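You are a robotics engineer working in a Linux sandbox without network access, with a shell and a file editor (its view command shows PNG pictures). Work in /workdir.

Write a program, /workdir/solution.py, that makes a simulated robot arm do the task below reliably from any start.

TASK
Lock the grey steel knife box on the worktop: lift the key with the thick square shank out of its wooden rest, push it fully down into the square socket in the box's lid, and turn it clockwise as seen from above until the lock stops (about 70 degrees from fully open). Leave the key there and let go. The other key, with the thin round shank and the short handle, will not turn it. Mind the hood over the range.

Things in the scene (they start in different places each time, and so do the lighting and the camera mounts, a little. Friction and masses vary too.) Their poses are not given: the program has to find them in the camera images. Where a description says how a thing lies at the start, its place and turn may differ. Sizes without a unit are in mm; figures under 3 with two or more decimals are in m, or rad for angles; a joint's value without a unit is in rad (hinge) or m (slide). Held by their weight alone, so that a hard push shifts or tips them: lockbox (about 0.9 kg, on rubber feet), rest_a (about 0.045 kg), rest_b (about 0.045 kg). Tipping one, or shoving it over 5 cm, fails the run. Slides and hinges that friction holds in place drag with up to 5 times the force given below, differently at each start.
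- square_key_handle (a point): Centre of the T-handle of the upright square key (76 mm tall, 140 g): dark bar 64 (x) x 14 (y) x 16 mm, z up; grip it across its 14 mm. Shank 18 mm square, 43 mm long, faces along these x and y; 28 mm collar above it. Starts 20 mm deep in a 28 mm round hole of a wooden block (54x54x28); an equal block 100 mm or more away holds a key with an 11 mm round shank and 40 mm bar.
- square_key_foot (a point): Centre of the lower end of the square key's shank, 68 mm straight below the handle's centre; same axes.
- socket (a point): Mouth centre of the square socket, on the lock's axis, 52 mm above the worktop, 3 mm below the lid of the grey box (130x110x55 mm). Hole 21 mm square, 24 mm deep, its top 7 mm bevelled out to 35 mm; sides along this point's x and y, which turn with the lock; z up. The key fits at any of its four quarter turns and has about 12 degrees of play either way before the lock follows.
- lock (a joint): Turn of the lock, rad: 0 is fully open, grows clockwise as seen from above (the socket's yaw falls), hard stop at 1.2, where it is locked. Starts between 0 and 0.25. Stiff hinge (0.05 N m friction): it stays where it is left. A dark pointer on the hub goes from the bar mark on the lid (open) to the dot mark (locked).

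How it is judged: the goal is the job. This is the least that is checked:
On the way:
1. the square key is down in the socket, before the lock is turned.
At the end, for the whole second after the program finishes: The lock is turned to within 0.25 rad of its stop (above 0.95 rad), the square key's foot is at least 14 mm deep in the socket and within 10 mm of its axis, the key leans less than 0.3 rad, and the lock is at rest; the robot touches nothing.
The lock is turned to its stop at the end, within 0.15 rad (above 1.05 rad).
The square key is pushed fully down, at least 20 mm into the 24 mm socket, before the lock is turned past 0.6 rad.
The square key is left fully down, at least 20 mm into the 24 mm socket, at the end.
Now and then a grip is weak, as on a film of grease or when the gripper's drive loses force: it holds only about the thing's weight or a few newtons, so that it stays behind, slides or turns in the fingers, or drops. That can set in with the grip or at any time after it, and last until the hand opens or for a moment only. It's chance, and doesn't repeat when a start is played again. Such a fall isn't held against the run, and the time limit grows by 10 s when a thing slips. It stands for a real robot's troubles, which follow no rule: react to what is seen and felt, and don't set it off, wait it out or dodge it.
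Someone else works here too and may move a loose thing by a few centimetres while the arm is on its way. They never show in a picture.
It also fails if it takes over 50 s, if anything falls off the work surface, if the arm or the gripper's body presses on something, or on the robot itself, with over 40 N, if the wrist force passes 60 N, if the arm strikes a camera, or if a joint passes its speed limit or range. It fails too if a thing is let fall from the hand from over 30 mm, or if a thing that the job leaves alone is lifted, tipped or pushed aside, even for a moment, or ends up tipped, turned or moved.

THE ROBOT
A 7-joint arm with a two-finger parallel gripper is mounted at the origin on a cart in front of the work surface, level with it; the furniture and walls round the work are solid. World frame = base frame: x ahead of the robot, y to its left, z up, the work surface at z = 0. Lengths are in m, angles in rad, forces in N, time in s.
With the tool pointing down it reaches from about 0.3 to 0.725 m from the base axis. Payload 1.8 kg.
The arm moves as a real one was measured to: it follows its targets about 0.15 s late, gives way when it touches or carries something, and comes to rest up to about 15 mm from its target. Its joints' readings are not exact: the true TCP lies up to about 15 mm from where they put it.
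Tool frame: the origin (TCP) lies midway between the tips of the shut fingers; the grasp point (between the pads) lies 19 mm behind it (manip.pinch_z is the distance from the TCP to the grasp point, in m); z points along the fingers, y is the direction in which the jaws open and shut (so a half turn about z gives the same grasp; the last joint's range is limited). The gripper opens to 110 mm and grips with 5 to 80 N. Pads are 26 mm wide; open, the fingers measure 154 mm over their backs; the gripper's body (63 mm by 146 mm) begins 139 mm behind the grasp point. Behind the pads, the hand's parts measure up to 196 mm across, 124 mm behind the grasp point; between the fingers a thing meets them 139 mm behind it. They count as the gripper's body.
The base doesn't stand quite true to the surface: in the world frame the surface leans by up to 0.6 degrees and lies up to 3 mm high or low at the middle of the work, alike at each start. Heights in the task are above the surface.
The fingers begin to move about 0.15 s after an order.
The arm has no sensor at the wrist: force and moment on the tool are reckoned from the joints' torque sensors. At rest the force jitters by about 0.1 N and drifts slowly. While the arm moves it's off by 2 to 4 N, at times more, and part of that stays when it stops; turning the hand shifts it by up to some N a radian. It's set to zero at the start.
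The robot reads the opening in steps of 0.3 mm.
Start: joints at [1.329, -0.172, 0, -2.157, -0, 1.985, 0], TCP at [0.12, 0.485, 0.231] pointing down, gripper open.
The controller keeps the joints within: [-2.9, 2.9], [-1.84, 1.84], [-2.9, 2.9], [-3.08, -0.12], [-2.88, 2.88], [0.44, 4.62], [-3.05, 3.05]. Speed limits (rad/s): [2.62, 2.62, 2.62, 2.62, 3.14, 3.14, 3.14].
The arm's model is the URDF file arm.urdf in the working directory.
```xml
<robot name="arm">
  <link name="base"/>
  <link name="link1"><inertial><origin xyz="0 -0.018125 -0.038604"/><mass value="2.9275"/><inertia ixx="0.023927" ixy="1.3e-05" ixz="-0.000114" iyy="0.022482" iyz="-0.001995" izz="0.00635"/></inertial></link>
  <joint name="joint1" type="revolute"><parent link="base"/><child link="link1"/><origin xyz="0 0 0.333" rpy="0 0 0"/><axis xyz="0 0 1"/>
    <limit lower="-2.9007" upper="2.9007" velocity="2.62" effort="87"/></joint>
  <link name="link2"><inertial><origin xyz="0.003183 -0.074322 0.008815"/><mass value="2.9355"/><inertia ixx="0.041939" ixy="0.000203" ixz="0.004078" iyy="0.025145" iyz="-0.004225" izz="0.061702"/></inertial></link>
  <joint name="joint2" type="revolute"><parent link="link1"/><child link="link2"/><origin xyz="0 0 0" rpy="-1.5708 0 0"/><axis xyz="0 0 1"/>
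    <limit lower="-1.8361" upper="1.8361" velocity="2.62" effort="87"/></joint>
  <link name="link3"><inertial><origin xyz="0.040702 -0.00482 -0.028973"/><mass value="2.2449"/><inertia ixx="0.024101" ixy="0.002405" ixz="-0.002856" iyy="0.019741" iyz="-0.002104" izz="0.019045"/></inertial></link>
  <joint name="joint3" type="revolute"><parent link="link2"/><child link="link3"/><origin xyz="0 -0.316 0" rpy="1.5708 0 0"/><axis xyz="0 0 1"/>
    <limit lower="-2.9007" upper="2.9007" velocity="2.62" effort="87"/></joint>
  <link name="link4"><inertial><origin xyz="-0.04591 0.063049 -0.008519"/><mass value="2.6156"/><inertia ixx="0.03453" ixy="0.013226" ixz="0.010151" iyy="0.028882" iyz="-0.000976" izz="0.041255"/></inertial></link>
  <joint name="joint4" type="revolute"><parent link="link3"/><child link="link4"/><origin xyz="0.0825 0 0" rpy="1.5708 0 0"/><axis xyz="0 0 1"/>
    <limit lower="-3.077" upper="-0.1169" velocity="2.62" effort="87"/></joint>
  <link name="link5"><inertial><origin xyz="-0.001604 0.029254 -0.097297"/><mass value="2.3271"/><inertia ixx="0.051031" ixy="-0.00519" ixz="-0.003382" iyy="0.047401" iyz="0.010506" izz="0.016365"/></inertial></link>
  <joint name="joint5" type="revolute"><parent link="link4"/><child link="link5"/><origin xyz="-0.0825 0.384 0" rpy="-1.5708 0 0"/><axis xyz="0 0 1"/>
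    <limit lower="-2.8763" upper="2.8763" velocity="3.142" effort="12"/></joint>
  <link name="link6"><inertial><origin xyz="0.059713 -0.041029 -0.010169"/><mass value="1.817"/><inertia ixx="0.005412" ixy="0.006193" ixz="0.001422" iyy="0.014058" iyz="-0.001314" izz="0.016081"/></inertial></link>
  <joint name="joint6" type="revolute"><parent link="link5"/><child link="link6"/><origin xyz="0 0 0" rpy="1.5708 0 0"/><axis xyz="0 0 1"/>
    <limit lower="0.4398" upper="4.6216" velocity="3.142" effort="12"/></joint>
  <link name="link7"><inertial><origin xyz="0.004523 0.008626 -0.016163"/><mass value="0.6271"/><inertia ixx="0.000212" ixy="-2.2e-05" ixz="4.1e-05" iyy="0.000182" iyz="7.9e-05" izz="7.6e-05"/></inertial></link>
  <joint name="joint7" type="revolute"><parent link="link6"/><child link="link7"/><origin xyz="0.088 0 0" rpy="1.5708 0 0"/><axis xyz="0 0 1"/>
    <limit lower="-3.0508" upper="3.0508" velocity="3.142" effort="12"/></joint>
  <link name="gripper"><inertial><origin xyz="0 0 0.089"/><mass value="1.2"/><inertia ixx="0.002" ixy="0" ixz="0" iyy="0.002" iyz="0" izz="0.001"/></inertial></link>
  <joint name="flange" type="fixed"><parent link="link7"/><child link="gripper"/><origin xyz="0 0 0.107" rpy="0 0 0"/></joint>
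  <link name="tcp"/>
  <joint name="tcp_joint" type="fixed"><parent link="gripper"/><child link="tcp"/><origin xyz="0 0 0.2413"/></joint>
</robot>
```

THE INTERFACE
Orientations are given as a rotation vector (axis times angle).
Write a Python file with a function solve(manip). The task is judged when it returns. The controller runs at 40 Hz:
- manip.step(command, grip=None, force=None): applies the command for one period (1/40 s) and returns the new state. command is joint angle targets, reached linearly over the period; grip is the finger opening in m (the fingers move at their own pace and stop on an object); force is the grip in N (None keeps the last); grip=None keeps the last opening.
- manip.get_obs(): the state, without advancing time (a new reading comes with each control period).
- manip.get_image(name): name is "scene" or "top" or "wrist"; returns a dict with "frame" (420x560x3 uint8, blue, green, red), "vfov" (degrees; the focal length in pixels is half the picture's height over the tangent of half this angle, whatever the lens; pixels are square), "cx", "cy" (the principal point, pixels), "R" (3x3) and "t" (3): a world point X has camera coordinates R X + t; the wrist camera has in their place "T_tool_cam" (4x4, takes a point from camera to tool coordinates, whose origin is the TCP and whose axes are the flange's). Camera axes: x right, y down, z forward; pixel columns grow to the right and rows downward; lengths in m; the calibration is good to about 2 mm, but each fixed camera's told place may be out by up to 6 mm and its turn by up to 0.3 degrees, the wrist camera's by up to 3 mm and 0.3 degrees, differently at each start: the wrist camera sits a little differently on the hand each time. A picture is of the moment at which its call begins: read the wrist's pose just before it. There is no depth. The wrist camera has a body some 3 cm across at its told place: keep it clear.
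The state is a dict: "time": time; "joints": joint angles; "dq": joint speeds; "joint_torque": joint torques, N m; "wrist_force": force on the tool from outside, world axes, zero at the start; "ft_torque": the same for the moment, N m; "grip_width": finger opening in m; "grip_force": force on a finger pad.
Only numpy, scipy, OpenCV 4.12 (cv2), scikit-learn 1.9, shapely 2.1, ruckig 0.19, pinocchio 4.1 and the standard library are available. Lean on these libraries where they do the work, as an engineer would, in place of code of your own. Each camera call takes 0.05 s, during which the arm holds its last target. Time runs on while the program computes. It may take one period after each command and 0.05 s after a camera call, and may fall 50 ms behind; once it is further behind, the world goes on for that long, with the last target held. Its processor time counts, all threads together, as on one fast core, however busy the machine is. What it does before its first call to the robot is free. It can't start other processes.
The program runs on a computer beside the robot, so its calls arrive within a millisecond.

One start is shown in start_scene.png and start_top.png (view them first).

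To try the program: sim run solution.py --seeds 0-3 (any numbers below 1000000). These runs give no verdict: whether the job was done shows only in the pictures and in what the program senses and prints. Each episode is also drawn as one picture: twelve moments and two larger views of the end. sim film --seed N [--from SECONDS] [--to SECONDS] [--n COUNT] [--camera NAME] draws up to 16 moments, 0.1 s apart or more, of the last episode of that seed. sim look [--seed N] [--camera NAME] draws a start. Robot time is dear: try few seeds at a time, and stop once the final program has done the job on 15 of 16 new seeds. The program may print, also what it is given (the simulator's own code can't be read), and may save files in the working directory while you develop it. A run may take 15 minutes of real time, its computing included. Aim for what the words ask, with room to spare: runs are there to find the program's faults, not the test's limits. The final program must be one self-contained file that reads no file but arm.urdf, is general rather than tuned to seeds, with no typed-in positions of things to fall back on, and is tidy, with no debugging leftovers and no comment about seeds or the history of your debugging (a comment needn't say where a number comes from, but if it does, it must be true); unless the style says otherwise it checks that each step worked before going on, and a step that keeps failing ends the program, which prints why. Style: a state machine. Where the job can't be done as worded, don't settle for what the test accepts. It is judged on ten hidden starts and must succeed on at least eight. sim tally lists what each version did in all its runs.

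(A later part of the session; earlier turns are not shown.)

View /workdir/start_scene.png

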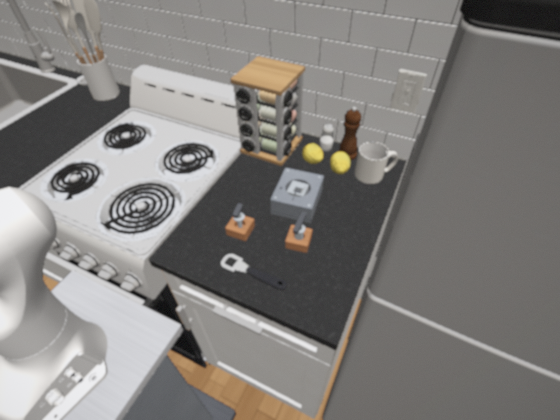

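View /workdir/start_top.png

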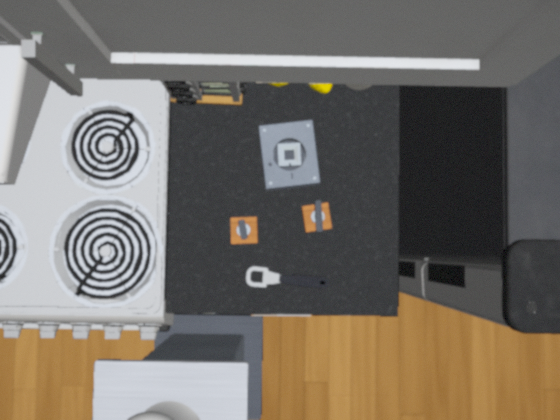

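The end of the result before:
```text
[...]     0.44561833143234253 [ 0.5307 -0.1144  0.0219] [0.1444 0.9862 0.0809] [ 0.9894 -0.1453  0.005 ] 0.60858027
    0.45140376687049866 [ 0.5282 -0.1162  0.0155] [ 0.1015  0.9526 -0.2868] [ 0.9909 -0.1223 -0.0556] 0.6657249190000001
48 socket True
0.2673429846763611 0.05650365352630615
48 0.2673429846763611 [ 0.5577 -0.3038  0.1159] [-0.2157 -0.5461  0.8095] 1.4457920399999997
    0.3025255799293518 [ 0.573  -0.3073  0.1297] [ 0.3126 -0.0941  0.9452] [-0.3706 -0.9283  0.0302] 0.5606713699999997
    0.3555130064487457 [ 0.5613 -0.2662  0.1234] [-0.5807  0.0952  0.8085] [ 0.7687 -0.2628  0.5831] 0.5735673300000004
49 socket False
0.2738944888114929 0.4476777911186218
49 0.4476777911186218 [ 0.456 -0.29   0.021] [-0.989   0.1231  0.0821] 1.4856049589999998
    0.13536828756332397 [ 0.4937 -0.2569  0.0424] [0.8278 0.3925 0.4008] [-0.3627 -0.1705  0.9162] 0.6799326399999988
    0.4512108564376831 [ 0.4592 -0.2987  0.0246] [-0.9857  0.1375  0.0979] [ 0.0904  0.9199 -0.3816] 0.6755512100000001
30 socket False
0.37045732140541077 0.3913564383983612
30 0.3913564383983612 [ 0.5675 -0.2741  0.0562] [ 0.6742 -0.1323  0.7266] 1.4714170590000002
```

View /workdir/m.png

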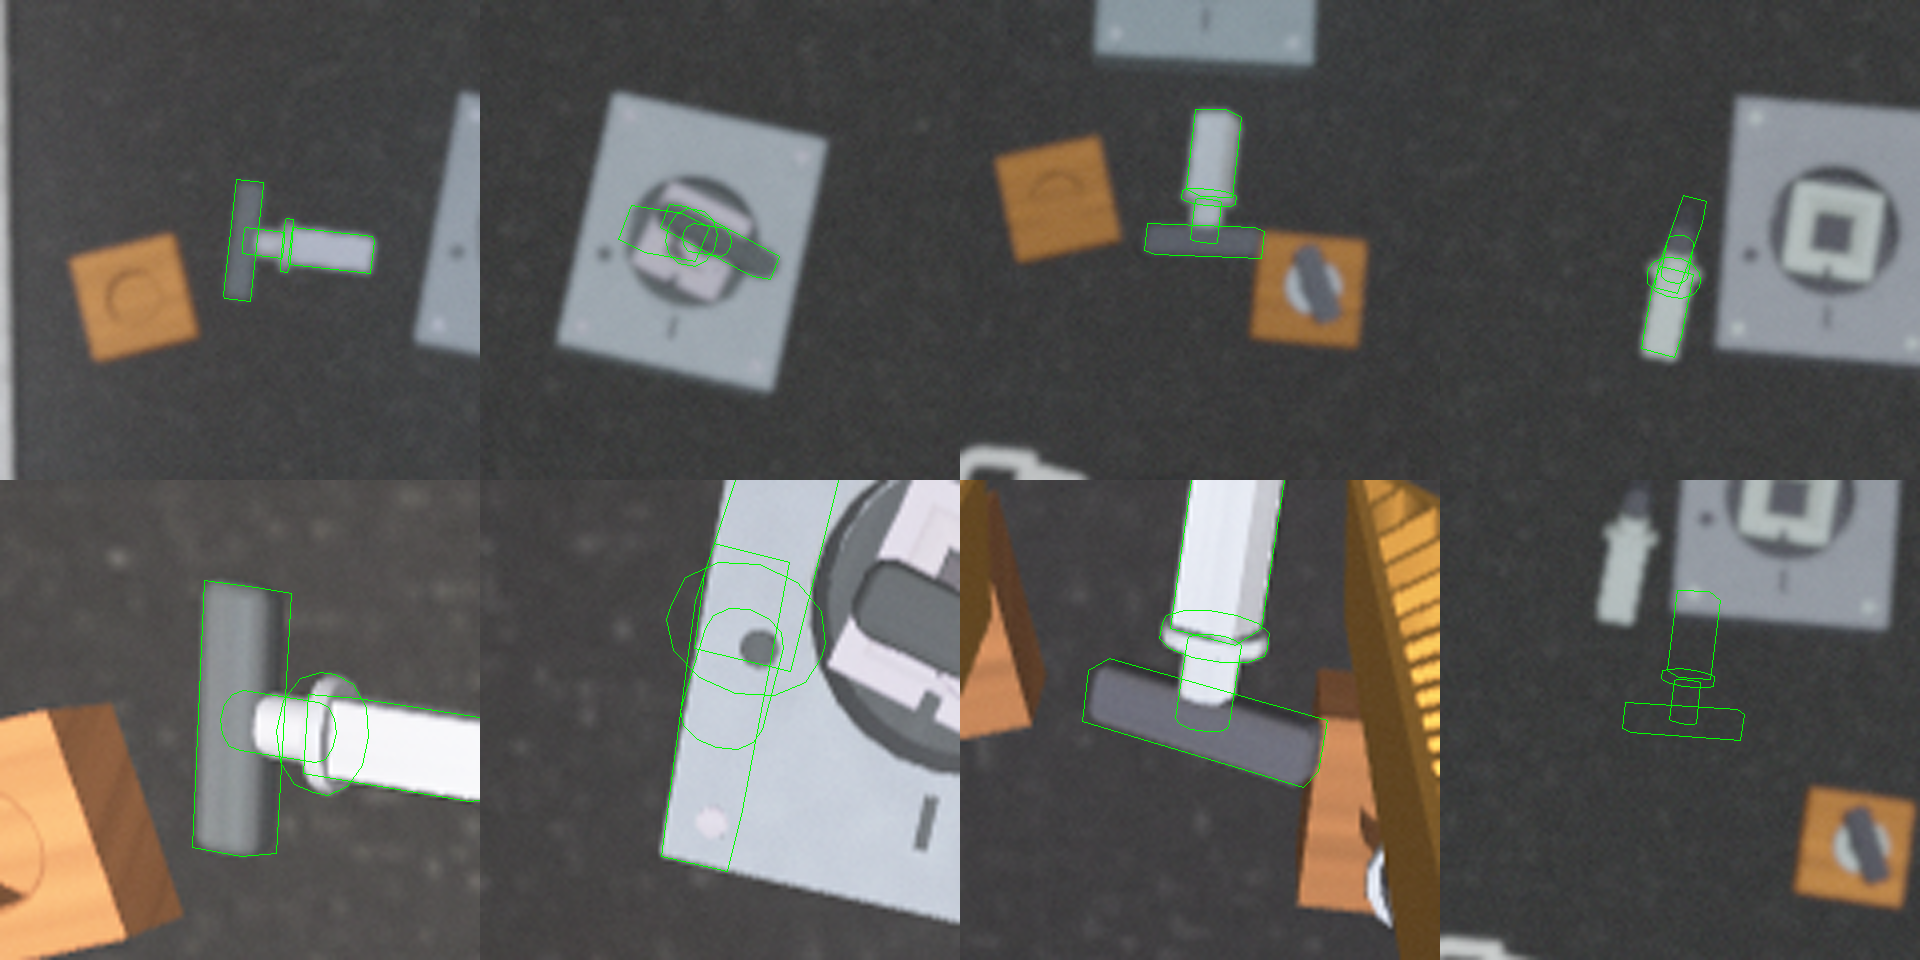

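```bash
cd /workdir; python - <<'E'
s=open('core.py').read()
# multi-view refine
a=s.index("def refine(");b=s.index("def fit_level")
s=s[:a]+'''def match_edges(view, image, edges_at, parameters, reach, contrast, signed):
    """Looks across each of a model's edge points for an edge in the picture.

    Returns a function of the model's parameters: how many pixels the points lie off those edges.
    """
    points, tangents, normals = edges_at(parameters)
    pixels = view.project(points)
    across = (view.project(points + 0.001 * tangents) - pixels) @ [[0, 1], [-1, 0]]
    across /= np.linalg.norm(across, axis=1, keepdims=True) + 1e-9
    across *= np.sign(np.sum(across * (view.project(points + 0.001 * normals) - pixels), 1))[:, None]
    steps = np.arange(-reach - 1, reach + 1.01, 0.5)
    lines = pixels[:, None] + steps[:, None] * across[:, None]
    profile, clear = view.read(image, lines), view.read(view.clear, lines) > 0.99
    fall = (profile[:, :-2] - profile[:, 2:]) * (clear[:, :-2] & clear[:, 2:])
    fall = np.maximum(fall, 0) if signed else np.abs(fall)
    offsets = steps[1:-1]
    peak = 1 + np.argmax((fall * np.exp(-0.5 * (offsets / (1.2 * reach)) ** 2))[:, 1:-1], 1)
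    around = peak[:, None] + [-1, 0, 1]
    strength = np.take_along_axis(fall, around, 1)
    found = pixels + across * (np.sum(strength * offsets[around], 1) / (strength.sum(1) + 1e-6))[:, None]
    good = (strength[:, 1] > contrast) & clear[:, len(steps) // 2]
    return lambda p: np.sum((view.project(edges_at(p)[0]) - found) * across, 1)[good]


def refine(sights, guess, spread, reaches=(5, 3, 2), contrast=8.0, signed=True):
    """Fits a model to the edges in pictures. Returns its parameters and the count of edge points that agree.

    Each sight is (view, image, edges_at), where edges_at(parameters) gives points, edge directions
    and normals. `spread` says how far each parameter may be from the guess, and `reaches` how many
    pixels are searched in each round.
    """
    guess, spread = np.asarray(guess, float), np.asarray(spread, float)
    scaled, agreeing = np.zeros(len(guess)), 0
    for reach in reaches:
        matches = [match_edges(*sight, guess + scaled * spread, reach, contrast, signed) for sight in sights]

        def off_edge(s):
            return np.concatenate([match(guess + s * spread) for match in matches])

        def misfit(s):
            off = off_edge(s)
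            return np.r_[off / (1 + (off / 0.8) ** 2) ** (0.25 if reach > 3 else 0.42), 0.7 * s]
        scaled = least_squares(misfit, scaled, max_nfev=6).x
        agreeing = int(np.sum(np.abs(off_edge(scaled)) < 1.0))
    return guess + scaled * spread, agreeing


'''+s[b:]
s=s.replace("refine(view, image, lambda p: outline.placed(frame(p[:3], p[3])).edges(),","refine([(view, image, lambda p: outline.placed(frame(p[:3], p[3])).edges())],")
s=s.replace("refine(view, view.blue, lambda p: HUB_OUTLINE.placed(frame(p[:3], p[3])).edges(),","refine([(view, view.blue, lambda p: HUB_OUTLINE.placed(frame(p[:3], p[3])).edges())],")
s=s.replace("refine(view, view.blue + view.red, edges_at, np","refine([(view, view.blue + view.red, edges_at)], np")
s=s.replace("LID_OUTLINE = ","BAR_OUTLINE = Outline.rectangle(2 * BAR_HALF[0], 2 * BAR_HALF[1], 12).inverted()\nLID_OUTLINE = ",1)
s=s.replace("Outline.circle(OPENING_RADIUS, 32, False)","Outline.circle(OPENING_RADIUS, 32).inverted()").replace(", 36, True)",", 36)").replace(", 12, True)",", 12)").replace("def circle(radius, count, bright_inside)","def circle(radius, count)").replace("outward if bright_inside else -outward","outward")
s=s.replace("    def turned(self","    def inverted(self):\n        return Outline(self.points, -self.normals)\n\n    def turned(self")
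a=s.index("def key_in_socket");b=s.index("def find_rest(")
s=s[:a]+'''def bar_on_lid(view, key, box):
    """Whether the key's bar shows dark along its length against the box's lid."""
    bar = [[x, 0, 0] for x in np.linspace(-0.025, 0.025, 21)]
    lid = Outline.circle(OPENING_RADIUS + 0.012, 24).points + box.lid
    lightest = view.read(view.green, view.project(apply(key, bar))).max()
    return lightest < 0.75 * np.percentile(view.read(view.green, view.project(lid)), 75)


def key_in_socket(view, box, spread_z=0.0005):
    """Frame of the square key if it stands in the socket or leans in its mouth, else None."""
    foot = box.mouth - [0, 0, SOCKET_DEPTH]
    handle, _, _ = search(view, view.green, BAR_OUTLINE.turned, foot + [0, 0, KEY_DROP], 0.03, np.arange(0, np.pi, 0.1))
    offset = (handle - foot)[:2]
    if np.linalg.norm(offset) < 0.009:
        key = fit_standing_key(view, foot, np.array([-offset[1], offset[0]]) / KEY_DROP, spread_z, 0.03)
    else:
        foot = view.at_height(handle, handle[2] + 0.008) - [*offset, KEY_DROP]
        key = fit_standing_key(view, foot, np.array([-offset[1], offset[0]]) / KEY_DROP, 0.008, 0.1)
    return key if key is not None and bar_on_lid(view, key, box) else None


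'''+s[b:]
a=s.index("# Ways in which");b=s.index("def fallen_key")
s=s[:a]+'''# Ways in which a key lies: the slope of its axis down to the foot, and its turn about that axis.
ATTITUDES = ((0.37, 0.0), (0.11, QUARTER), (-0.25, QUARTER), (0.11, QUARTER - 0.35), (0.11, QUARTER + 0.35))


'''+s[b:]
s=s.replace('''def fallen_key(place, heading, slope, roll):
    """Frame of a key that has its collar over `place`, touches that height and points its foot to `heading`."""
''','''def fallen_key(lie):
    """Frame of a key from how it lies: x and y of its collar, the height it lies on, heading, slope and roll."""
    place, (heading, slope, roll) = lie[:3], lie[3:]
''').replace("np.asarray(place) - [0, 0,","place - [0, 0,")
a=s.index("def find_fallen_key")
s=s[:a]+'''def find_fallen_key(view, near, radius, headings, step):
    """How a key lies within `radius` of `near`, on that height, roughly; and a score up to 1."""
    level = near + [0, 0, 0.012]

    def outline_at(attitude):
        key = fallen_key(np.r_[near, attitude])
        points, tangents = silhouette(view, key)
        here, ahead = (view.at_height(apply(key, p), level[2]) for p in (points, points + 0.001 * tangents))
        normals = np.cross(ahead - here, [0, 0, 1])
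        return Outline(here - level, normals / (np.linalg.norm(normals, axis=1, keepdims=True) + 1e-9))
    turns = [(heading, *attitude) for heading in headings for attitude in ATTITUDES]
    place, attitude, score = search(view, view.green, outline_at, level, radius, turns, step, signed=False)
    return np.r_[place - level + near, attitude], score


def fit_fallen_key(views, lie, spread_angle):
    """How the key lies, refined in wrist pictures; and the count of edge points that agree."""
    def sight(view):
        points, tangents = silhouette(view, fallen_key(lie), 0.002)

        def edges_at(p):
            key = fallen_key(p)
            placed, along = apply(key, points), tangents @ key[:3, :3].T
            return placed, along, np.cross(along, view.eye - placed)
        return view, view.green, edges_at
    spread = [0.005, 0.005, 0.003 if len(views) > 1 else 0.001, 0.1, spread_angle, spread_angle]
    for reaches in ((6, 4), (3, 2)):
        lie, agreeing = refine([sight(view) for view in views], lie, spread, reaches, 5.0, signed=False)
    return lie, agreeing


def spot_fallen_key(view, first_view, box, rests):
    """How the key lies, sought among what has changed since the first top picture; or None."""
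    change = cv2.blur(np.abs(view.colour - first_view.colour).max(2), (3, 3)) > 12
    view.clear = cv2.dilate(change.astype(np.float32), np.ones((7, 7)))
    for rest in rests:
        view.hide(rest + cuboid((-0.02, -0.02, 0), (0.02, 0.02, 0)))
    headings, changed = np.arange(-np.pi, np.pi, 0.18), view.clear.copy()
    view.hide(apply(frame(box.lid, box.yaw), cuboid(np.r_[LID_SIZE, 2 * LID_TOP] / -2, np.r_[LID_SIZE, 0] / 2)))
    lie, score = find_fallen_key(view, np.r_[np.mean(WORKTOP, 1), 0.0], 0.21, headings, 0.003)
    if score > 0.25:
        return lie
    view.clear = changed
    lie, score = find_fallen_key(view, box.lid, 0.055, headings, 0.002)
    return lie if score > 0.2 and bar_on_lid(view, fallen_key(lie), box) else None
'''
s=s.replace('''    def tick(self, soft=False, grip=None, force=None):''','''    def reaches(self, goal):
        """Whether the joints can take the hand to `goal` with room to spare."""
        joints = self.planned[-1]
        for pose in np.linspace(self.target, goal, 10):
            joints = self.solve_joints(pose, joints)
        return (np.abs(self.hand_frame(joints) - frame_of(goal)).max() < 0.001
                and np.all(joints > self.model.lowerPositionLimit + 0.08)
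                and np.all(joints < self.model.upperPositionLimit - 0.08))

    def tick(self, soft=False, grip=None):''').replace("grip=grip, force=force)\n\n    def move","grip=grip, force=self.grip_force)\n\n    def move")
s=s.replace("        self.trim = np.zeros(7)\n","        self.trim = np.zeros(7)\n        self.grip_force = None\n")
s=s.replace("def jaws(self, opening, force=None, soft=False)","def jaws(self, opening, soft=False)").replace("self.tick(soft, grip=opening, force=force)","self.tick(soft, grip=opening)")
s=s.replace('''    @property
    def twist(self):
        return self.obs["joint_torque"][6]

''','')
s=s.replace('''            error = np.abs(self.target - self.pose)
            return (error[:3].max() < within and error[3:].max() < 10 * within
                    and np.abs(self.obs["dq"]).max() < 0.03)''','''            return (np.abs(self.target - self.pose)[:3].max() < within and self.turn_to(self.target) < 12 * within
                    and np.abs(self.obs["dq"]).max() < 0.03)''')
s=s.replace('''    def solve_joints(''','''    def turn_to(self, pose):
        """The angle between the hand's attitude and that of `pose`."""
        return np.linalg.norm(pin.log3(frame_of(pose)[:3, :3] @ self.hand_frame()[:3, :3].T))

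    def solve_joints(''')
s=s.replace('''    sections = ((0.0, 0.013, 0.002), (0.06, 0.015, 0.028), (0.11, 0.016, 0.046), (0.15, 0.020, 0.050))
    ''','').replace("zip(sections, sections[1:])","zip(FINGER_SECTIONS, FINGER_SECTIONS[1:])")
s=s.replace("# The kitchen:","# A finger: distance from its tip, half its width there, and its thickness.\nFINGER_SECTIONS = ((0.0, 0.013, 0.002), (0.06, 0.015, 0.028), (0.11, 0.016, 0.046), (0.15, 0.020, 0.050))\n# The kitchen:")
s=s.replace("Outline.circle(OPENING_RADIUS + 0.012, 24, True)","Outline.circle(OPENING_RADIUS + 0.012, 24)")
open('core.py','w').write(s)
E
cat > task.py <<'E'


# ---------------------------------------------------------------------------------------- the job

JAWS_OPEN = 0.056
GRIP_FORCE, FIRMEST_GRIP = 50.0, 80.0
GRIP_DEPTH = 0.015          # of the fingertips below the handle's centre
PRESS = 0.009               # aiming this far below a contact presses on it with some 10 N
HOVER = 0.06                # over a grip
TRAVEL_Z = 0.16             # over everything on the worktop, with the wrist under the hood and cupboards
PARK = np.array([0.33, 0.12, 0.19, 0.3, 0, 0])      # short of the hood, out of the top camera's way
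CLEARANCE = 0.008           # from the furniture
LONG_BAR = 0.18             # bar_shortfall below which a key is the square one
MAX_FAILURES = 4            # of any one state

HAND_CORNERS = np.vstack([cuboid((-0.013, -0.032, 0.0), (0.013, 0.032, 0.0)),           # fingertips
                          cuboid((-0.020, -0.073, 0.11), (0.020, 0.073, 0.16)),         # finger roots
                          cuboid((-0.032, -0.074, 0.158), (0.032, 0.074, 0.24)),        # body
                          cuboid((0.066, -0.030, 0.20), (0.102, 0.006, 0.24)),          # camera
                          cuboid((-0.045, -0.070, 0.24), (0.070, 0.045, 0.30)),         # last link
                          Outline.circle(0.06, 8).points + [0, 0, 0.42]])               # wrist


def above(pose, height):
    return pose + [0, 0, height, 0, 0, 0]


def swept(pose, angle):
    """The poses of a hand that turns clockwise by `angle`."""
    return np.linspace(pose, pose - [0, 0, 0, angle, 0, 0], 8 if angle else 1)


def tilt_of(matrix):
    return np.arccos(np.clip(matrix[2, 2], -1, 1))


def fridge_gap(pose):
    return apply(frame_of(pose), HAND_CORNERS)[:, 1].min() - FRIDGE_Y


def awkwardness(poses, clearance=CLEARANCE):
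    """Zero if the hand keeps off fridge and spice rack in these poses, with the last joint in range."""
    poses = np.atleast_2d(poses)
    corners = np.array([apply(frame_of(pose), HAND_CORNERS) for pose in poses])
    gap = min(corners[..., 1].min() - FRIDGE_Y, ((RACK_CORNER - corners) * [1, 1, -1]).max(-1).min())
    last_joint = np.abs(np.arctan2(poses[:, 1], poses[:, 0]) - poses[:, 3]).max()
    return 1000 * max(0.0, clearance - gap) + 100 * (last_joint > 2.8)


def finger_points(opening):
    """Points on the surface of the two fingers, in the hand's frame."""
    heights, halves, thicknesses = np.transpose(FINGER_SECTIONS)
    return np.array([[x * np.interp(z, heights, halves), side * (opening / 2 + y * np.interp(z, heights, thicknesses)), z]
                     for z in np.arange(0, 0.15, 0.012) for x in (-1, 0, 1) for y in (0, 1) for side in (-1, 1)])


def grips_on_fallen_key(key, floor):
    """Yields (effort, hand frame, opening) for the grips that would let the hand set the key upright.

    The jaws take the bar across, the bar by its ends or, failing those, the collar.
    """
    level = np.arctan2(key[2, 1], key[2, 0])        # the turn about the key's axis that lays the jaws level
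    holds = ((0.0, 0.0, 2 * BAR_HALF[1], 0.0), (0.0, QUARTER, 2 * BAR_HALF[0], 0.0),
             (COLLAR_BOTTOM, level, 2 * COLLAR_RADIUS, 2.0))
    for (z, turn, width, effort), half_turn, lean in product(holds, (0, np.pi), np.arange(0.7, 1.41, 0.1)):
        hand = key @ frame((0, 0, z), turn + half_turn, -lean)
        if tilt_of(hand) > (0.3 if z else 0.65):
            continue
        opening = width + 0.016
        headroom = apply(hand, finger_points(opening))[:, 2].min() - floor - 0.002
        depth = min(GRIP_DEPTH, headroom / hand[2, 2])
        if depth > 0.002:
            effort += lean ** 2 + 2 * tilt_of(hand) ** 2 + 40 * (GRIP_DEPTH - depth)
            yield effort, hand @ frame((0, 0, -depth)), opening


class State(Enum):
    SURVEY = auto()
    APPROACH = auto()
    GRASP = auto()
    LIFT = auto()
    CARRY = auto()
    AIM = auto()
    INSERT = auto()
    TURN = auto()
    RELEASE = auto()
    VERIFY = auto()
    PICK_UP = auto()        # these two are for a key that has fallen
    SET_UPRIGHT = auto()
    DONE = auto()


class StepFailed(Exception):
    """A step did not work; `retry` is the state to go on from."""

    def __init__(self, reason, retry):
        super().__init__(reason)
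        self.retry = retry


@dataclass
class Hold:
    """How the hand holds the key."""
    grip: np.ndarray            # the key's frame in the hand
    width: float
    makeshift: bool = False     # as it was picked up after a fall; the camera cannot check this one
    slipped: bool = False
    weakened: bool = False

    @property
    def leaning(self):
        return tilt_of(self.grip) > 0.2


class Job:
    """One method per state; each returns the next state or raises StepFailed."""

    def __init__(self, manip):
        self.arm = Arm(manip)
        self.first_view = None
        self.box = None
        self.rests, self.other_keys = [], []
        self.rest = None        # the rest that holds the square key; None while the key is in the socket
        self.key = None         # its frame where it stands
        self.lie = None         # how it lies if it has fallen
        self.hold = None
        self.floor = 0.0        # the worktop's height as the arm's joint readings have it

    def run(self):
        state, failures = State.SURVEY, Counter()
        while state is not State.DONE:
            try:
                following = getattr(self, state.name.lower())()
                print(f"{self.arm.obs['time']:5.1f} s  {state.name} done")
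            except StepFailed as failure:
                print(f"{self.arm.obs['time']:5.1f} s  {state.name} failed: {failure}")
                failures[state] += 1
                if failures[state] >= MAX_FAILURES:
                    print(f"Giving up: {state.name} keeps failing ({failure}).")
                    return
                following = failure.retry
            state = following
        print(f"Locked: the lock stands at {self.box.lock:.2f} rad with the key fully down.")

    # Moving and feeling

    def travel(self, goal, **how):
        """Moves to `goal`, stepping away from the fridge first if the hand would brush it on the way."""
        start = self.arm.target
        gaps = [fridge_gap(pose) for pose in np.linspace(start, goal, 15)]
        lack = min(CLEARANCE, gaps[0], gaps[-1]) - min(gaps)
        aside = np.array([0, lack, 0, 0, 0, 0])
        way = [start + aside, goal + aside, goal] if lack > 0.003 else [goal]
        return any(self.arm.move(pose, **how) for pose in way)

    def rise(self, z, **how):
        return self.arm.target[2] < z and self.arm.shift(z - self.arm.target[2], speed=0.25, **how)

    def bump(self, limit):
        """A test that turns true when the upward force on the hand has grown by `limit`."""
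        before = self.arm.push
        return lambda: self.arm.push - before > limit

    def key_gone(self):
        """Feels the grip: squeezes harder if it weakens, and tells whether the key has left the fingers."""
        if self.arm.obs["grip_force"] < 0.6 * GRIP_FORCE:
            self.hold.weakened, self.arm.grip_force = True, FIRMEST_GRIP
        return self.arm.width < self.hold.width - 0.006

    def close_jaws(self, grip, width, retry):
        self.arm.grip_force = GRIP_FORCE
        self.arm.jaws(0.0, soft=True)
        closed_to = self.arm.width
        if not width - 0.008 < closed_to < width + 0.004:
            self.let_go()
            raise StepFailed(f"the jaws closed to {closed_to * 1000:.0f} mm", retry)
        self.hold = Hold(grip, closed_to)

    def let_go(self):
        self.arm.relax()
        self.arm.jaws(max(JAWS_OPEN, self.arm.width + 0.02), soft=True)
        self.hold = None

    def foot(self):
        return apply(self.arm.hand_frame() @ self.hold.grip, [0, 0, -KEY_DROP])

    # Looking

    def see_box(self, view, radius):
        """Updates the box from a wrist picture; False if it is not within `radius` of where it was."""
        turns = np.arange(-0.4, 0.41, 0.1) if radius > 0.02 else np.array([-0.06, 0.0, 0.06])
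        hub_hidden = self.hold is not None and self.hold.leaning
        box = find_box(view, self.box.lid, radius, self.box.yaw + turns, self.box.lock if hub_hidden else None)
        self.box = box or self.box
        return box is not None

    def see_key(self, view, radius):
        """Updates the standing square key from a wrist picture; False if it is not there."""
        key = None
        if self.rest is None:
            if self.see_box(view, radius):
                key = key_in_socket(view, self.box)
        elif (rest := find_rest(view, self.rest, radius)) is not None:
            key = key_in_rest(view, rest)
            self.rest, self.floor = rest, rest[2] - REST_TOP
        if key is None or bar_shortfall(view, key) > LONG_BAR:
            return False
        self.key = key
        return True

    def see_hold(self, view, foot_shows=True):
        """Follows the key's place in the hand; False if the key is gone."""
        hold = self.hold
        if self.key_gone():
            return False
        if not hold.makeshift:
            seen = find_held_key(view, hold.grip, foot_shows and not hold.leaning, hold.slipped)
            if seen is not hold.grip:
                print('   DBG grip moved', seen is not None and pose_of(seen) - pose_of(hold.grip), self.arm.width, self.arm.obs['grip_force'])
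                hold.grip, hold.slipped = hold.grip if seen is None else seen, True
        return True

    # Choosing poses

    def seated(self):
        return self.rest is None and tilt_of(self.key) < 0.15

    def grasp_pose(self):
        """The hand's pose for gripping the standing key, along the key's own axis if there is room.

        Beside the fridge the hand leans back about the jaws' axis. That only helps with the bar
        askew to the fridge, so the closing jaws may have to swivel the key in its round hole.
        """
        upright = frame(self.key[:3, 3], pose_of(self.key)[3])
        if self.seated():
            sweep, ways = LOCK_STOP - self.box.lock + 2 * KEY_PLAY, [(upright, 0.0, 0.0)]
        else:
            sweep, ways = 0.0, list(product([upright], (0.0, -0.3, -0.45, -0.6), (0.0, -0.3, 0.3, -0.55, 0.55)))
            ways += [(self.key, 0.0, 0.0)] if tilt_of(self.key) > 0.08 else []
        choices = []
        for (key, lean, swivel), half_turns in product(ways, (-1, 0, 1)):
            turn = half_turns * np.pi + swivel
            hand = key @ frame((0, 0, 0), turn, lean) @ frame((0, 0, -GRIP_DEPTH - 0.006 * lean))
            pose = pose_of(hand, pose_of(key)[3] + turn)
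            change = np.abs(pose - self.arm.target)[3:].sum()
            under_way = change < 0.1        # such a grip is kept while it will do at all
            effort = 3 * abs(lean) + 1.5 * abs(swivel) + 0.5 * change - 3 * under_way - 6 * (key is self.key)
            choices.append((awkwardness(swept(pose, sweep), CLEARANCE - 0.005 * under_way) + effort, pose))
        return min(choices, key=lambda choice: choice[0])[1]

    def over_socket(self, height):
        """The hand's pose that holds the key upright with its foot `height` over the socket's mouth.

        Of the four quarter turns it takes one with room to turn the lock or, for a leaning hand
        (which will grip anew to turn it), one that leans over the open space towards the range.
        """
        choices = []
        for yaw in wrap(self.box.socket_yaw, QUARTER) + QUARTER * np.arange(-2, 3):
            hand = frame(self.box.mouth + [0, 0, KEY_DROP - SOCKET_DEPTH], yaw) @ np.linalg.inv(self.hold.grip)
            if self.hold.leaning:
                pose = pose_of(hand, -1.2)
                cost = awkwardness(pose) + abs(pose[3] + 1.2) + 100 * (not self.arm.reaches(pose))
            else:
                pose = pose_of(hand, yaw)
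                cost = awkwardness(swept(pose, LOCK_STOP - self.box.lock + KEY_PLAY))
            choices.append((cost + 0.5 * abs(pose[3] - self.arm.target[3]), pose))
        return above(min(choices, key=lambda choice: choice[0])[1], SOCKET_DEPTH + height)

    def grip_for_fallen_key(self, offset):
        """The easiest grip that touches nothing else, as (pose, opening), or None.

        `offset` takes what the top camera saw to where the wrist camera sees it.
        """
        blocks = [(frame(self.box.lid + offset, self.box.yaw), np.array(LID_SIZE) / 2)]
        blocks += [(frame(rest + offset, yaw), [REST_SIDE / 2] * 2) for rest, yaw in self.rests]
        blocks += [(frame(handle + offset + [0, 0, BAR_HALF[2]]), [0.02, 0.02]) for handle in self.other_keys]
        for _, hand, opening in sorted(grips_on_fallen_key(fallen_key(self.lie), self.lie[2]), key=lambda g: g[0]):
            gaps = []
            for top, half in blocks:
                points = apply(np.linalg.inv(top) @ hand, finger_points(opening))
                gaps.append(np.maximum((np.abs(points[:, :2]) - half).max(1) - 0.004, points[:, 2]).min())
            pose = pose_of(hand, np.arctan2(hand[1, 3], hand[0, 3]))
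            if min(gaps) > 0 and fridge_gap(pose) > CLEARANCE and awkwardness(pose) in (0, 100) and self.arm.reaches(pose):
                return pose, opening
        return None

    # Ways back from a failure

    def lose_key(self, reason):
        self.let_go()
        return StepFailed(reason, State.SURVEY)

    def leave_in_socket(self):
        """Lets go of the key in the socket, so as to grip it anew."""
        leaning = self.hold.leaning
        self.let_go()
        self.rest, self.key = None, frame(self.box.mouth + [0, 0, KEY_DROP - SOCKET_DEPTH], self.box.socket_yaw)
        if leaning:
            self.arm.move(self.arm.target + np.r_[0.05 * self.arm.hand_frame()[:3, 2], 0, 0, 0], speed=0.15)
            self.rise(self.key[2, 3] + HOVER - GRIP_DEPTH)
            self.arm.tick(grip=JAWS_OPEN)
            self.travel(np.r_[self.key[:2, 3], self.arm.target[2], np.clip(self.arm.target[3], -0.8, 1.5), 0, 0])
            self.arm.wait(0.15)

    def regrip(self, reason):
        self.leave_in_socket()
        return StepFailed(reason, State.GRASP)

    # The states

    def survey(self):
        """Finds the box and the square key in the top camera's picture."""
        if self.arm.target[1] < PARK[1]:
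            self.rise(TRAVEL_Z)
            self.travel(PARK)
        view = self.arm.look("top")
        self.first_view = self.first_view or view
        self.box = find_box(view, np.r_[np.mean(WORKTOP, 1), LID_TOP], 0.2, np.arange(-QUARTER, QUARTER, 0.1))
        if self.box is None:
            raise StepFailed("the box is not to be seen", State.SURVEY)
        self.rests = find_rests(view)
        self.rest, self.key, self.other_keys = None, None, []
        for rest, _ in self.rests:
            key = key_in_rest(view, rest)
            if key is not None and bar_shortfall(view, key) < LONG_BAR:
                self.rest, self.key = rest, key
            elif key is not None:
                self.other_keys.append(key[:3, 3])
        if self.key is None:
            self.key = key_in_socket(view, self.box)
        if self.key is not None:
            return State.APPROACH
        self.lie = spot_fallen_key(view, self.first_view, self.box, [rest for rest, _ in self.rests])
        if self.lie is None:
            raise StepFailed("the square key is not to be seen", State.SURVEY)
        return State.PICK_UP

    def approach(self):
        """Brings the half-open hand over the key."""
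        self.arm.tick(grip=JAWS_OPEN)
        if self.arm.target[1] > PARK[1] + 0.01:
            self.arm.move(PARK, speed=0.45)
        self.travel(above(self.grasp_pose(), HOVER + 0.005))
        self.arm.wait(0.15)
        return State.GRASP

    def grasp(self):
        """Lines the jaws up with the bar by the wrist camera, and closes them on it."""
        arm = self.arm
        for _ in range(6):
            view = arm.look()
            if not self.see_key(view, 0.06):
                if arm.target[2] > self.key[2, 3] + 0.02:
                    raise StepFailed("the square key is not where it was", State.SURVEY)
                self.rise(self.key[2, 3] + HOVER)       # the fingers may be hiding it
                arm.wait(0.15)
                continue
            goal = self.grasp_pose()
            off, turn = np.abs(goal - arm.pose)[:3], arm.turn_to(goal)
            print('   DBG grasp', off, turn, pose_of(self.key), goal[3:5])
            if off.max() < 0.003 and turn < 0.06:
                break
            if off[:2].max() > 0.012 or turn > 0.15:
                self.rise(goal[2] + HOVER - 0.01)
                self.travel(above(goal, HOVER - 0.01), speed=0.2)
            elif arm.move(goal, speed=0.1, until=self.bump(9.0)):
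                arm.relax()
                self.rise(goal[2] + HOVER)
                raise StepFailed("the fingers met something on the way down", State.GRASP)
            arm.settle()
        else:
            raise StepFailed("the hand does not come to rest at the handle", State.GRASP)
        seen = np.linalg.inv(view.hand) @ self.key
        pitch = 0.0 if self.seated() else np.arctan2(seen[0, 2], seen[2, 2])
        self.close_jaws(frame(seen[:3, 3], pitch=pitch), 2 * BAR_HALF[1], State.GRASP)
        return State.INSERT if self.seated() else State.LIFT

    def lift(self):
        """Draws the key out of its hole. If the grip is not sound, sets it back to grip it anew."""
        arm, start = self.arm, self.arm.target.copy()
        along_key = (arm.hand_frame() @ self.hold.grip)[:3, 2]
        arm.move(start + np.r_[(REST_HOLE + 0.008) * along_key, 0, 0, 0], speed=0.1,
                 until=lambda: self.key_gone() or self.hold.weakened)
        arm.wait(0.1)
        if abs(arm.width - self.hold.width) > 0.004 or not self.see_hold(arm.look()):
            self.let_go()
            raise StepFailed("the key stayed behind", State.GRASP)
        if self.hold.slipped or self.hold.weakened:
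            bump = self.bump(5.0)
            arm.move(start, speed=0.05, soft=True, until=lambda: self.key_gone() or bump())
            self.let_go()
            raise StepFailed("the grip is weak", State.GRASP)
        return State.CARRY

    def carry(self):
        """Takes the key over the box, high enough for whatever stands under the way."""
        self.box.lid[2] = self.floor + LID_TOP
        way = LineString([self.arm.target[:2], self.box.lid[:2]])
        crosses_key = any(way.distance(Point(key[:2])) < 0.10 for key in self.other_keys)
        goal = self.over_socket(0.047 if crosses_key else 0.025)
        if self.rise(goal[2], until=self.key_gone) or self.travel(goal, until=self.key_gone):
            raise self.lose_key("the key fell on the way")
        self.arm.wait(0.1)
        return State.AIM

    def aim(self):
        """Lines the key up just over the socket by the wrist camera."""
        arm, hold = self.arm, self.hold
        for _ in range(4):
            view = arm.look()
            if not self.see_hold(view):
                raise self.lose_key("the key fell over the box")
            if not hold.makeshift and not self.see_box(view, 0.07):
                self.rise(TRAVEL_Z)
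                self.travel(np.r_[apply(frame(arm.target[:3], arm.target[3]), [-0.025, 0, 0]), arm.target[3:]])
                arm.wait(0.15)
                raise StepFailed("the box is not where it was", State.AIM)
            height, within = (0.022, 0.004) if hold.slipped else (0.012, 0.003)
            off, goal = self.foot() - self.box.mouth, self.over_socket(height)
            print('   DBG aim', off, goal - arm.pose, self.box.lock)
            if np.hypot(*off[:2]) < within and off[2] < height + 0.006 and arm.turn_to(goal) < 0.07:
                return State.INSERT
            self.rise(goal[2] - 0.004)
            self.travel(goal, speed=0.15, until=self.key_gone)
            arm.settle(0.003, until=self.key_gone)
        hold.slipped = True
        arm.shift(0.015)
        raise StepFailed("the key does not come to rest over the socket", State.AIM)

    def insert(self):
        """Pushes the key to the socket's bottom, and leaves the hand pressing on it."""
        arm, hold, unloaded = self.arm, self.hold, self.arm.push
        bottom, bump = self.box.mouth[2] - SOCKET_DEPTH, self.bump(7.0)
        arm.shift(bottom - 0.002 - self.foot()[2], speed=0.04, soft=True, until=lambda: self.key_gone() or bump())
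        for _ in range(4):
            height = arm.pose[2]
            arm.shift(height - PRESS - arm.target[2], speed=0.04, soft=True, until=self.key_gone)
            arm.wait(0.15, soft=True)
            if height - arm.pose[2] < 0.003 or self.foot()[2] < bottom - 0.002 or self.key_gone():
                break
        view = arm.look()
        if not self.see_hold(view, foot_shows=False):
            raise self.regrip("the key left the fingers at the socket")
        if not hold.makeshift:
            self.see_box(view, 0.015)
        depth = self.box.mouth[2] - self.foot()[2]
        print('   DBG insert', depth, arm.push - unloaded, self.foot() - self.box.mouth, arm.target[2] - arm.pose[2])
        if depth < SOCKET_DEPTH / 2:
            arm.relax()
            arm.shift(max(depth, 0.0) + 0.02, speed=0.08)
            hold.slipped = True
            raise StepFailed(f"the key stopped {depth * 1000:.0f} mm deep",
                             State.SET_UPRIGHT if hold.makeshift else State.AIM)
        if hold.leaning:
            self.leave_in_socket()
            return State.GRASP
        if hold.slipped or hold.weakened or depth > SOCKET_DEPTH + 0.004:
            raise self.regrip("the key has slid in the fingers, or the grip is weak")
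        if depth < SOCKET_DEPTH - 0.003 or arm.push - unloaded < 2.5:
            raise self.regrip("the key is not on the socket's bottom")
        self.rest, self.key = None, arm.hand_frame() @ hold.grip
        return State.TURN

    def turn(self):
        """Turns clockwise, looking at the hub between strokes so as not to wrench the box round."""
        arm, before = self.arm, self.arm.obs["wrist_force"].copy()

        def trouble():
            return (self.key_gone() or arm.width > self.hold.width + 0.004
                    or np.linalg.norm(arm.obs["wrist_force"] - before) > 25)
        stroke = wrap(arm.pose[3] - self.box.socket_yaw, QUARTER) + KEY_PLAY + LOCK_STOP - self.box.lock
        for _ in range(4):
            stopped = arm.move(arm.target - [0, 0, 0, stroke, 0, 0], spin=1.0, soft=True, until=trouble)
            arm.wait(0.2, soft=True)
            if not self.see_box(arm.look(), 0.015):
                raise self.regrip("the hub is not to be seen")
            left = LOCK_STOP - self.box.lock
            print('   DBG turn', stroke, self.box.lock, self.box.yaw, self.box.lid, arm.obs['wrist_force'] - before, arm.width)
            if stopped or not 0.012 < left < 0.2:
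                break
            stroke = left + 0.015
        if left > 0.03:
            raise self.regrip(f"the lock stayed at {self.box.lock:.2f} rad")
        return State.RELEASE

    def release(self):
        """Eases the key back within its play, lets go and rises clear."""
        self.arm.relax()
        if self.hold is not None:
            self.arm.move(self.arm.target + [0, 0, 0, 0.08, 0, 0], soft=True)
        self.let_go()
        if self.arm.width < JAWS_OPEN - 0.01:
            raise StepFailed("the jaws did not open", State.RELEASE)
        self.arm.shift(HOVER, speed=0.15)
        self.arm.wait(0.2)
        return State.VERIFY

    def verify(self):
        """Checks from above that the lock is at its stop and the key fully down."""
        view = self.arm.look()
        key = key_in_socket(view, self.box, spread_z=0.008) if self.see_box(view, 0.03) else None
        if key is None:
            raise StepFailed("the key is not to be seen in the socket", State.SURVEY)
        proud = key[2, 3] - KEY_DROP + SOCKET_DEPTH - self.box.mouth[2]
        print('   DBG verify', proud, self.box)
        if proud > 0.004 or self.box.lock < LOCK_STOP - 0.05:
            raise StepFailed(f"lock at {self.box.lock:.2f} rad, key {proud * 1000:.0f} mm proud", State.GRASP)
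        return State.DONE

    def pick_up(self):
        """Measures the fallen key in two wrist pictures, and grips it wherever there is room."""
        arm, rough, views = self.arm, self.lie + [0, 0, self.floor, 0, 0, 0], []
        arm.tick(grip=JAWS_OPEN)
        for aside in (0.08, 0.0):
            self.travel(np.r_[max(rough[0] - 0.08, PARK[0]), max(rough[1] - 0.04, FRIDGE_Y + 0.1) + aside, TRAVEL_Z, 0, 0, 0])
            arm.settle()
            views.append(arm.look())
        lie, _ = find_fallen_key(views[-1], rough[:3], 0.03, rough[3] + np.arange(-0.24, 0.25, 0.08), 0.0015)
        fits = [fit_fallen_key(views, np.r_[lie[:4], attitude], 0.15) for attitude in ATTITUDES]
        lie, agreeing = max(fits, key=lambda fit: fit[1])
        print('   DBG lie', rough, fits)
        if agreeing < 80:
            raise StepFailed("the fallen key is not to be made out", State.SURVEY)
        offset, self.lie = lie[:3] - self.lie[:3], lie
        grip = self.grip_for_fallen_key(offset)
        if grip is None:
            raise StepFailed("there is no room for the fingers round the fallen key", State.SURVEY)
        goal, opening = grip
        print('   DBG pick', goal, opening)
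        arm.tick(grip=opening)
        self.travel(np.r_[goal[:2], max(TRAVEL_Z - 0.03, goal[2] + HOVER), goal[3:]])
        arm.move(above(goal, 0.04), speed=0.15)
        arm.settle()
        closer, agreeing = fit_fallen_key([arm.look()], lie, 0.01)
        print('   DBG closer', closer - lie, agreeing)
        if agreeing >= 40:
            lie[:2], goal[:2] = closer[:2], goal[:2] + closer[:2] - lie[:2]
        if arm.move(goal, speed=0.06, until=self.bump(6.0)):
            arm.relax()
            arm.shift(0.002)
        arm.wait(0.15)
        self.close_jaws(np.linalg.inv(arm.hand_frame()) @ fallen_key(lie), opening - 0.016, State.SURVEY)
        self.hold.makeshift = True
        self.box.lid += offset
        return State.SET_UPRIGHT

    def set_upright(self):
        """Leans the hand until the key hangs upright, short of the box so that the camera sees the lid."""
        arm = self.arm
        lost = self.rise(TRAVEL_Z + 0.01, until=self.key_gone)
        goal = self.over_socket(0.05)
        goal[:3] = apply(frame(goal[:3], goal[3]), [-0.09, 0, 0])
        way = [goal] if tilt_of(frame_of(arm.target)) > 0.66 else [np.r_[goal[:2], arm.target[2], goal[3], 0, 0], goal]
        if lost or any(self.travel(pose, spin=1.2, until=self.key_gone) for pose in way):
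            raise self.lose_key("the key fell again")
        arm.settle()
        if not self.see_box(arm.look(), 0.05):
            raise StepFailed("the box is not where it was", State.SET_UPRIGHT)
        print('   DBG upright', self.box, arm.pose)
        return State.AIM


def solve(manip):
    Job(manip).run()
E
python - <<'E'
s=open('/workdir/core.py').read()
s=s.replace('''    """Centre of the top of a wooden rest near `near`, or None."""''','''    """Centre and yaw of the top of a wooden rest near `near`, or None."""''').replace("top, _, agrees =","top, yaw, agrees =").replace("return top if agrees else None","return (top, yaw) if agrees else None").replace("Centres of the tops of all","Centres and yaws of the tops of all")
open('/workdir/core.py','w').write(s)
s=open('/workdir/task.py').read()
s=s.replace('''        elif (rest := find_rest(view, self.rest, radius)) is not None:
            key = key_in_rest(view, rest)
            self.rest, self.floor = rest, rest[2] - REST_TOP''','''        elif (found := find_rest(view, self.rest, radius)) is not None:
            self.rest, self.floor = found[0], found[0][2] - REST_TOP
            key = key_in_rest(view, self.rest)''')
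open('/workdir/task.py','w').write(s)
E
cat > t7.py <<'E'
from util import *;import full;from full import *;from t6 import draw
R=[]
for n in(47,48,49,30,46):
    V,rec=views(n,full);v=V[-1];b=find_box(v,np.r_[np.mean(WORKTOP, 1), LID_TOP], 0.2, np.arange(-.5,.5,.1));t=time.process_time()
    k=key_in_socket(v,b);print(n,'socket',k is not None and pose_of(k))
    if k is not None:
        for w in V[-3:-1]:
            b2=find_box(w,b.lid+[.005,-.01,.007],.04,[b.yaw]);k=key_in_socket(w,b2);print('  ',b2 and b2.mouth,k is not None and (pose_of(k),bar_shortfall(w,k)));R.append(draw(w,k,b2.lid+[0,0,.03]))
        continue
    rests=find_rests(v);lie=spot_fallen_key(v,V[0],b,[r for r,_ in rests]);print(n,lie,time.process_time()-t)
    if lie is None or n==30:continue
    W=V[-2:-4:-1];t=time.process_time();l,_=find_fallen_key(W[-1],lie[:3]+[0,0,.007],.03,lie[3]+np.arange(-.24,.25,.08),.0015)
    fits=[fit_fallen_key(W,np.r_[l[:4],a],.15) for a in ATTITUDES];print(*fits,time.process_time()-t,sep='\n');l=max(fits,key=lambda f:f[1])[0];k=fallen_key(l);R.append(draw(W[-1],k,apply(k,[0,0,-.03])))
    class Man:
        def get_obs(s):return W[0].o
    j=Job(Man());j.box=b;j.rests=rests;j.lie=l;j.other_keys=[key_in_rest(v,r)[:3,3] for r,_ in rests if key_in_rest(v,r) is not None];t=time.process_time();g=j.grip_for_fallen_key(l[:3]-lie[:3]);print('grip',g,time.process_time()-t)
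    if g: j.hold=Hold(np.linalg.inv(frame_of(g[0]))@k,.06,True);p=j.over_socket(0);print(p,awkwardness(p),j.arm.reaches(p))
cv2.imwrite('m.png',np.hstack(R))
V,_=views(37,full)
for w in V[-6:]:
    b=find_box(w,np.array([.614,-.352,.062]),.02,[-.14]);k=key_in_socket(w,b,.008);print(k is not None and pose_of(k)-np.r_[b.mouth+[0,0,.044],0,0,0])
E
bash build.sh && python t7.py
```

View /workdir/m.png

```text
undefined set()
47 socket False
47 [ 0.528  -0.125   0.     -1.7016  0.11    1.2208] 0.49144952900000005
(array([ 0.5263, -0.1339, -0.0072, -1.7566,  0.3059,  0.1851]), 149)
(array([ 0.5255, -0.1326, -0.0147, -1.7237,  0.2864,  1.6142]), 220)
(array([ 0.5253, -0.1326, -0.0072, -1.7179, -0.0162,  1.5428]), 218)
(array([ 0.5254, -0.1324, -0.0163, -1.7257,  0.3065,  1.6067]), 222)
(array([ 0.525 , -0.1323, -0.0168, -1.7301,  0.3124,  1.7439]), 204)
0.20332861999999996
grip (array([ 0.5271, -0.1192, -0.0003,  1.4439,  0.4638,  0.0383]), np.float64(0.08)) 0.00900031999999995
[ 0.519  -0.2721  0.1101 -1.9991 -0.8     0.    ] 0.0 True
48 socket [ 0.5659 -0.2949  0.0964  1.0425 -0.0124 -0.0076]
   [ 0.5732 -0.3082  0.0569] (array([ 0.5679, -0.3172,  0.1033,  1.0979, -0.1666,  0.0055]), 0.005729537457227707)
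   [ 0.5749 -0.3074  0.0588] False
49 socket False
49 [ 0.477  -0.293   0.     -0.0816  0.11    1.9208] 0.4865037000000001
(array([ 0.4797, -0.3014, -0.0044, -0.1425,  0.362 , -0.306 ]), 134)
(array([ 0.4783, -0.302 ,  0.0001, -0.1913,  0.2175,  1.6748]), 122)
(array([ 0.4776, -0.3019, -0.0079, -0.1086, -0.1801,  1.2682]), 113)
(array([ 0.48  , -0.301 , -0.0035, -0.1549,  0.4251,  1.2781]), 137)
(array([ 0.4773, -0.3017, -0.0015, -0.1331,  0.131 ,  2.0597]), 169)
0.1984908299999999
grip None 0.008856769999999958
30 socket False
30 [ 0.555  -0.272   0.     -0.2616  0.37    0.    ] 0.4794862499999999
46 socket False
46 None 0.7468925899999999
[-0.0018 -0.001   0.0012 -0.163  -0.0163  0.0182]
[-0.0017 -0.0004  0.0012 -0.1645 -0.0201  0.011 ]
False
False
False
[-0.0001 -0.0097  0.0062 -1.4945  0.1401  0.013 ]
```

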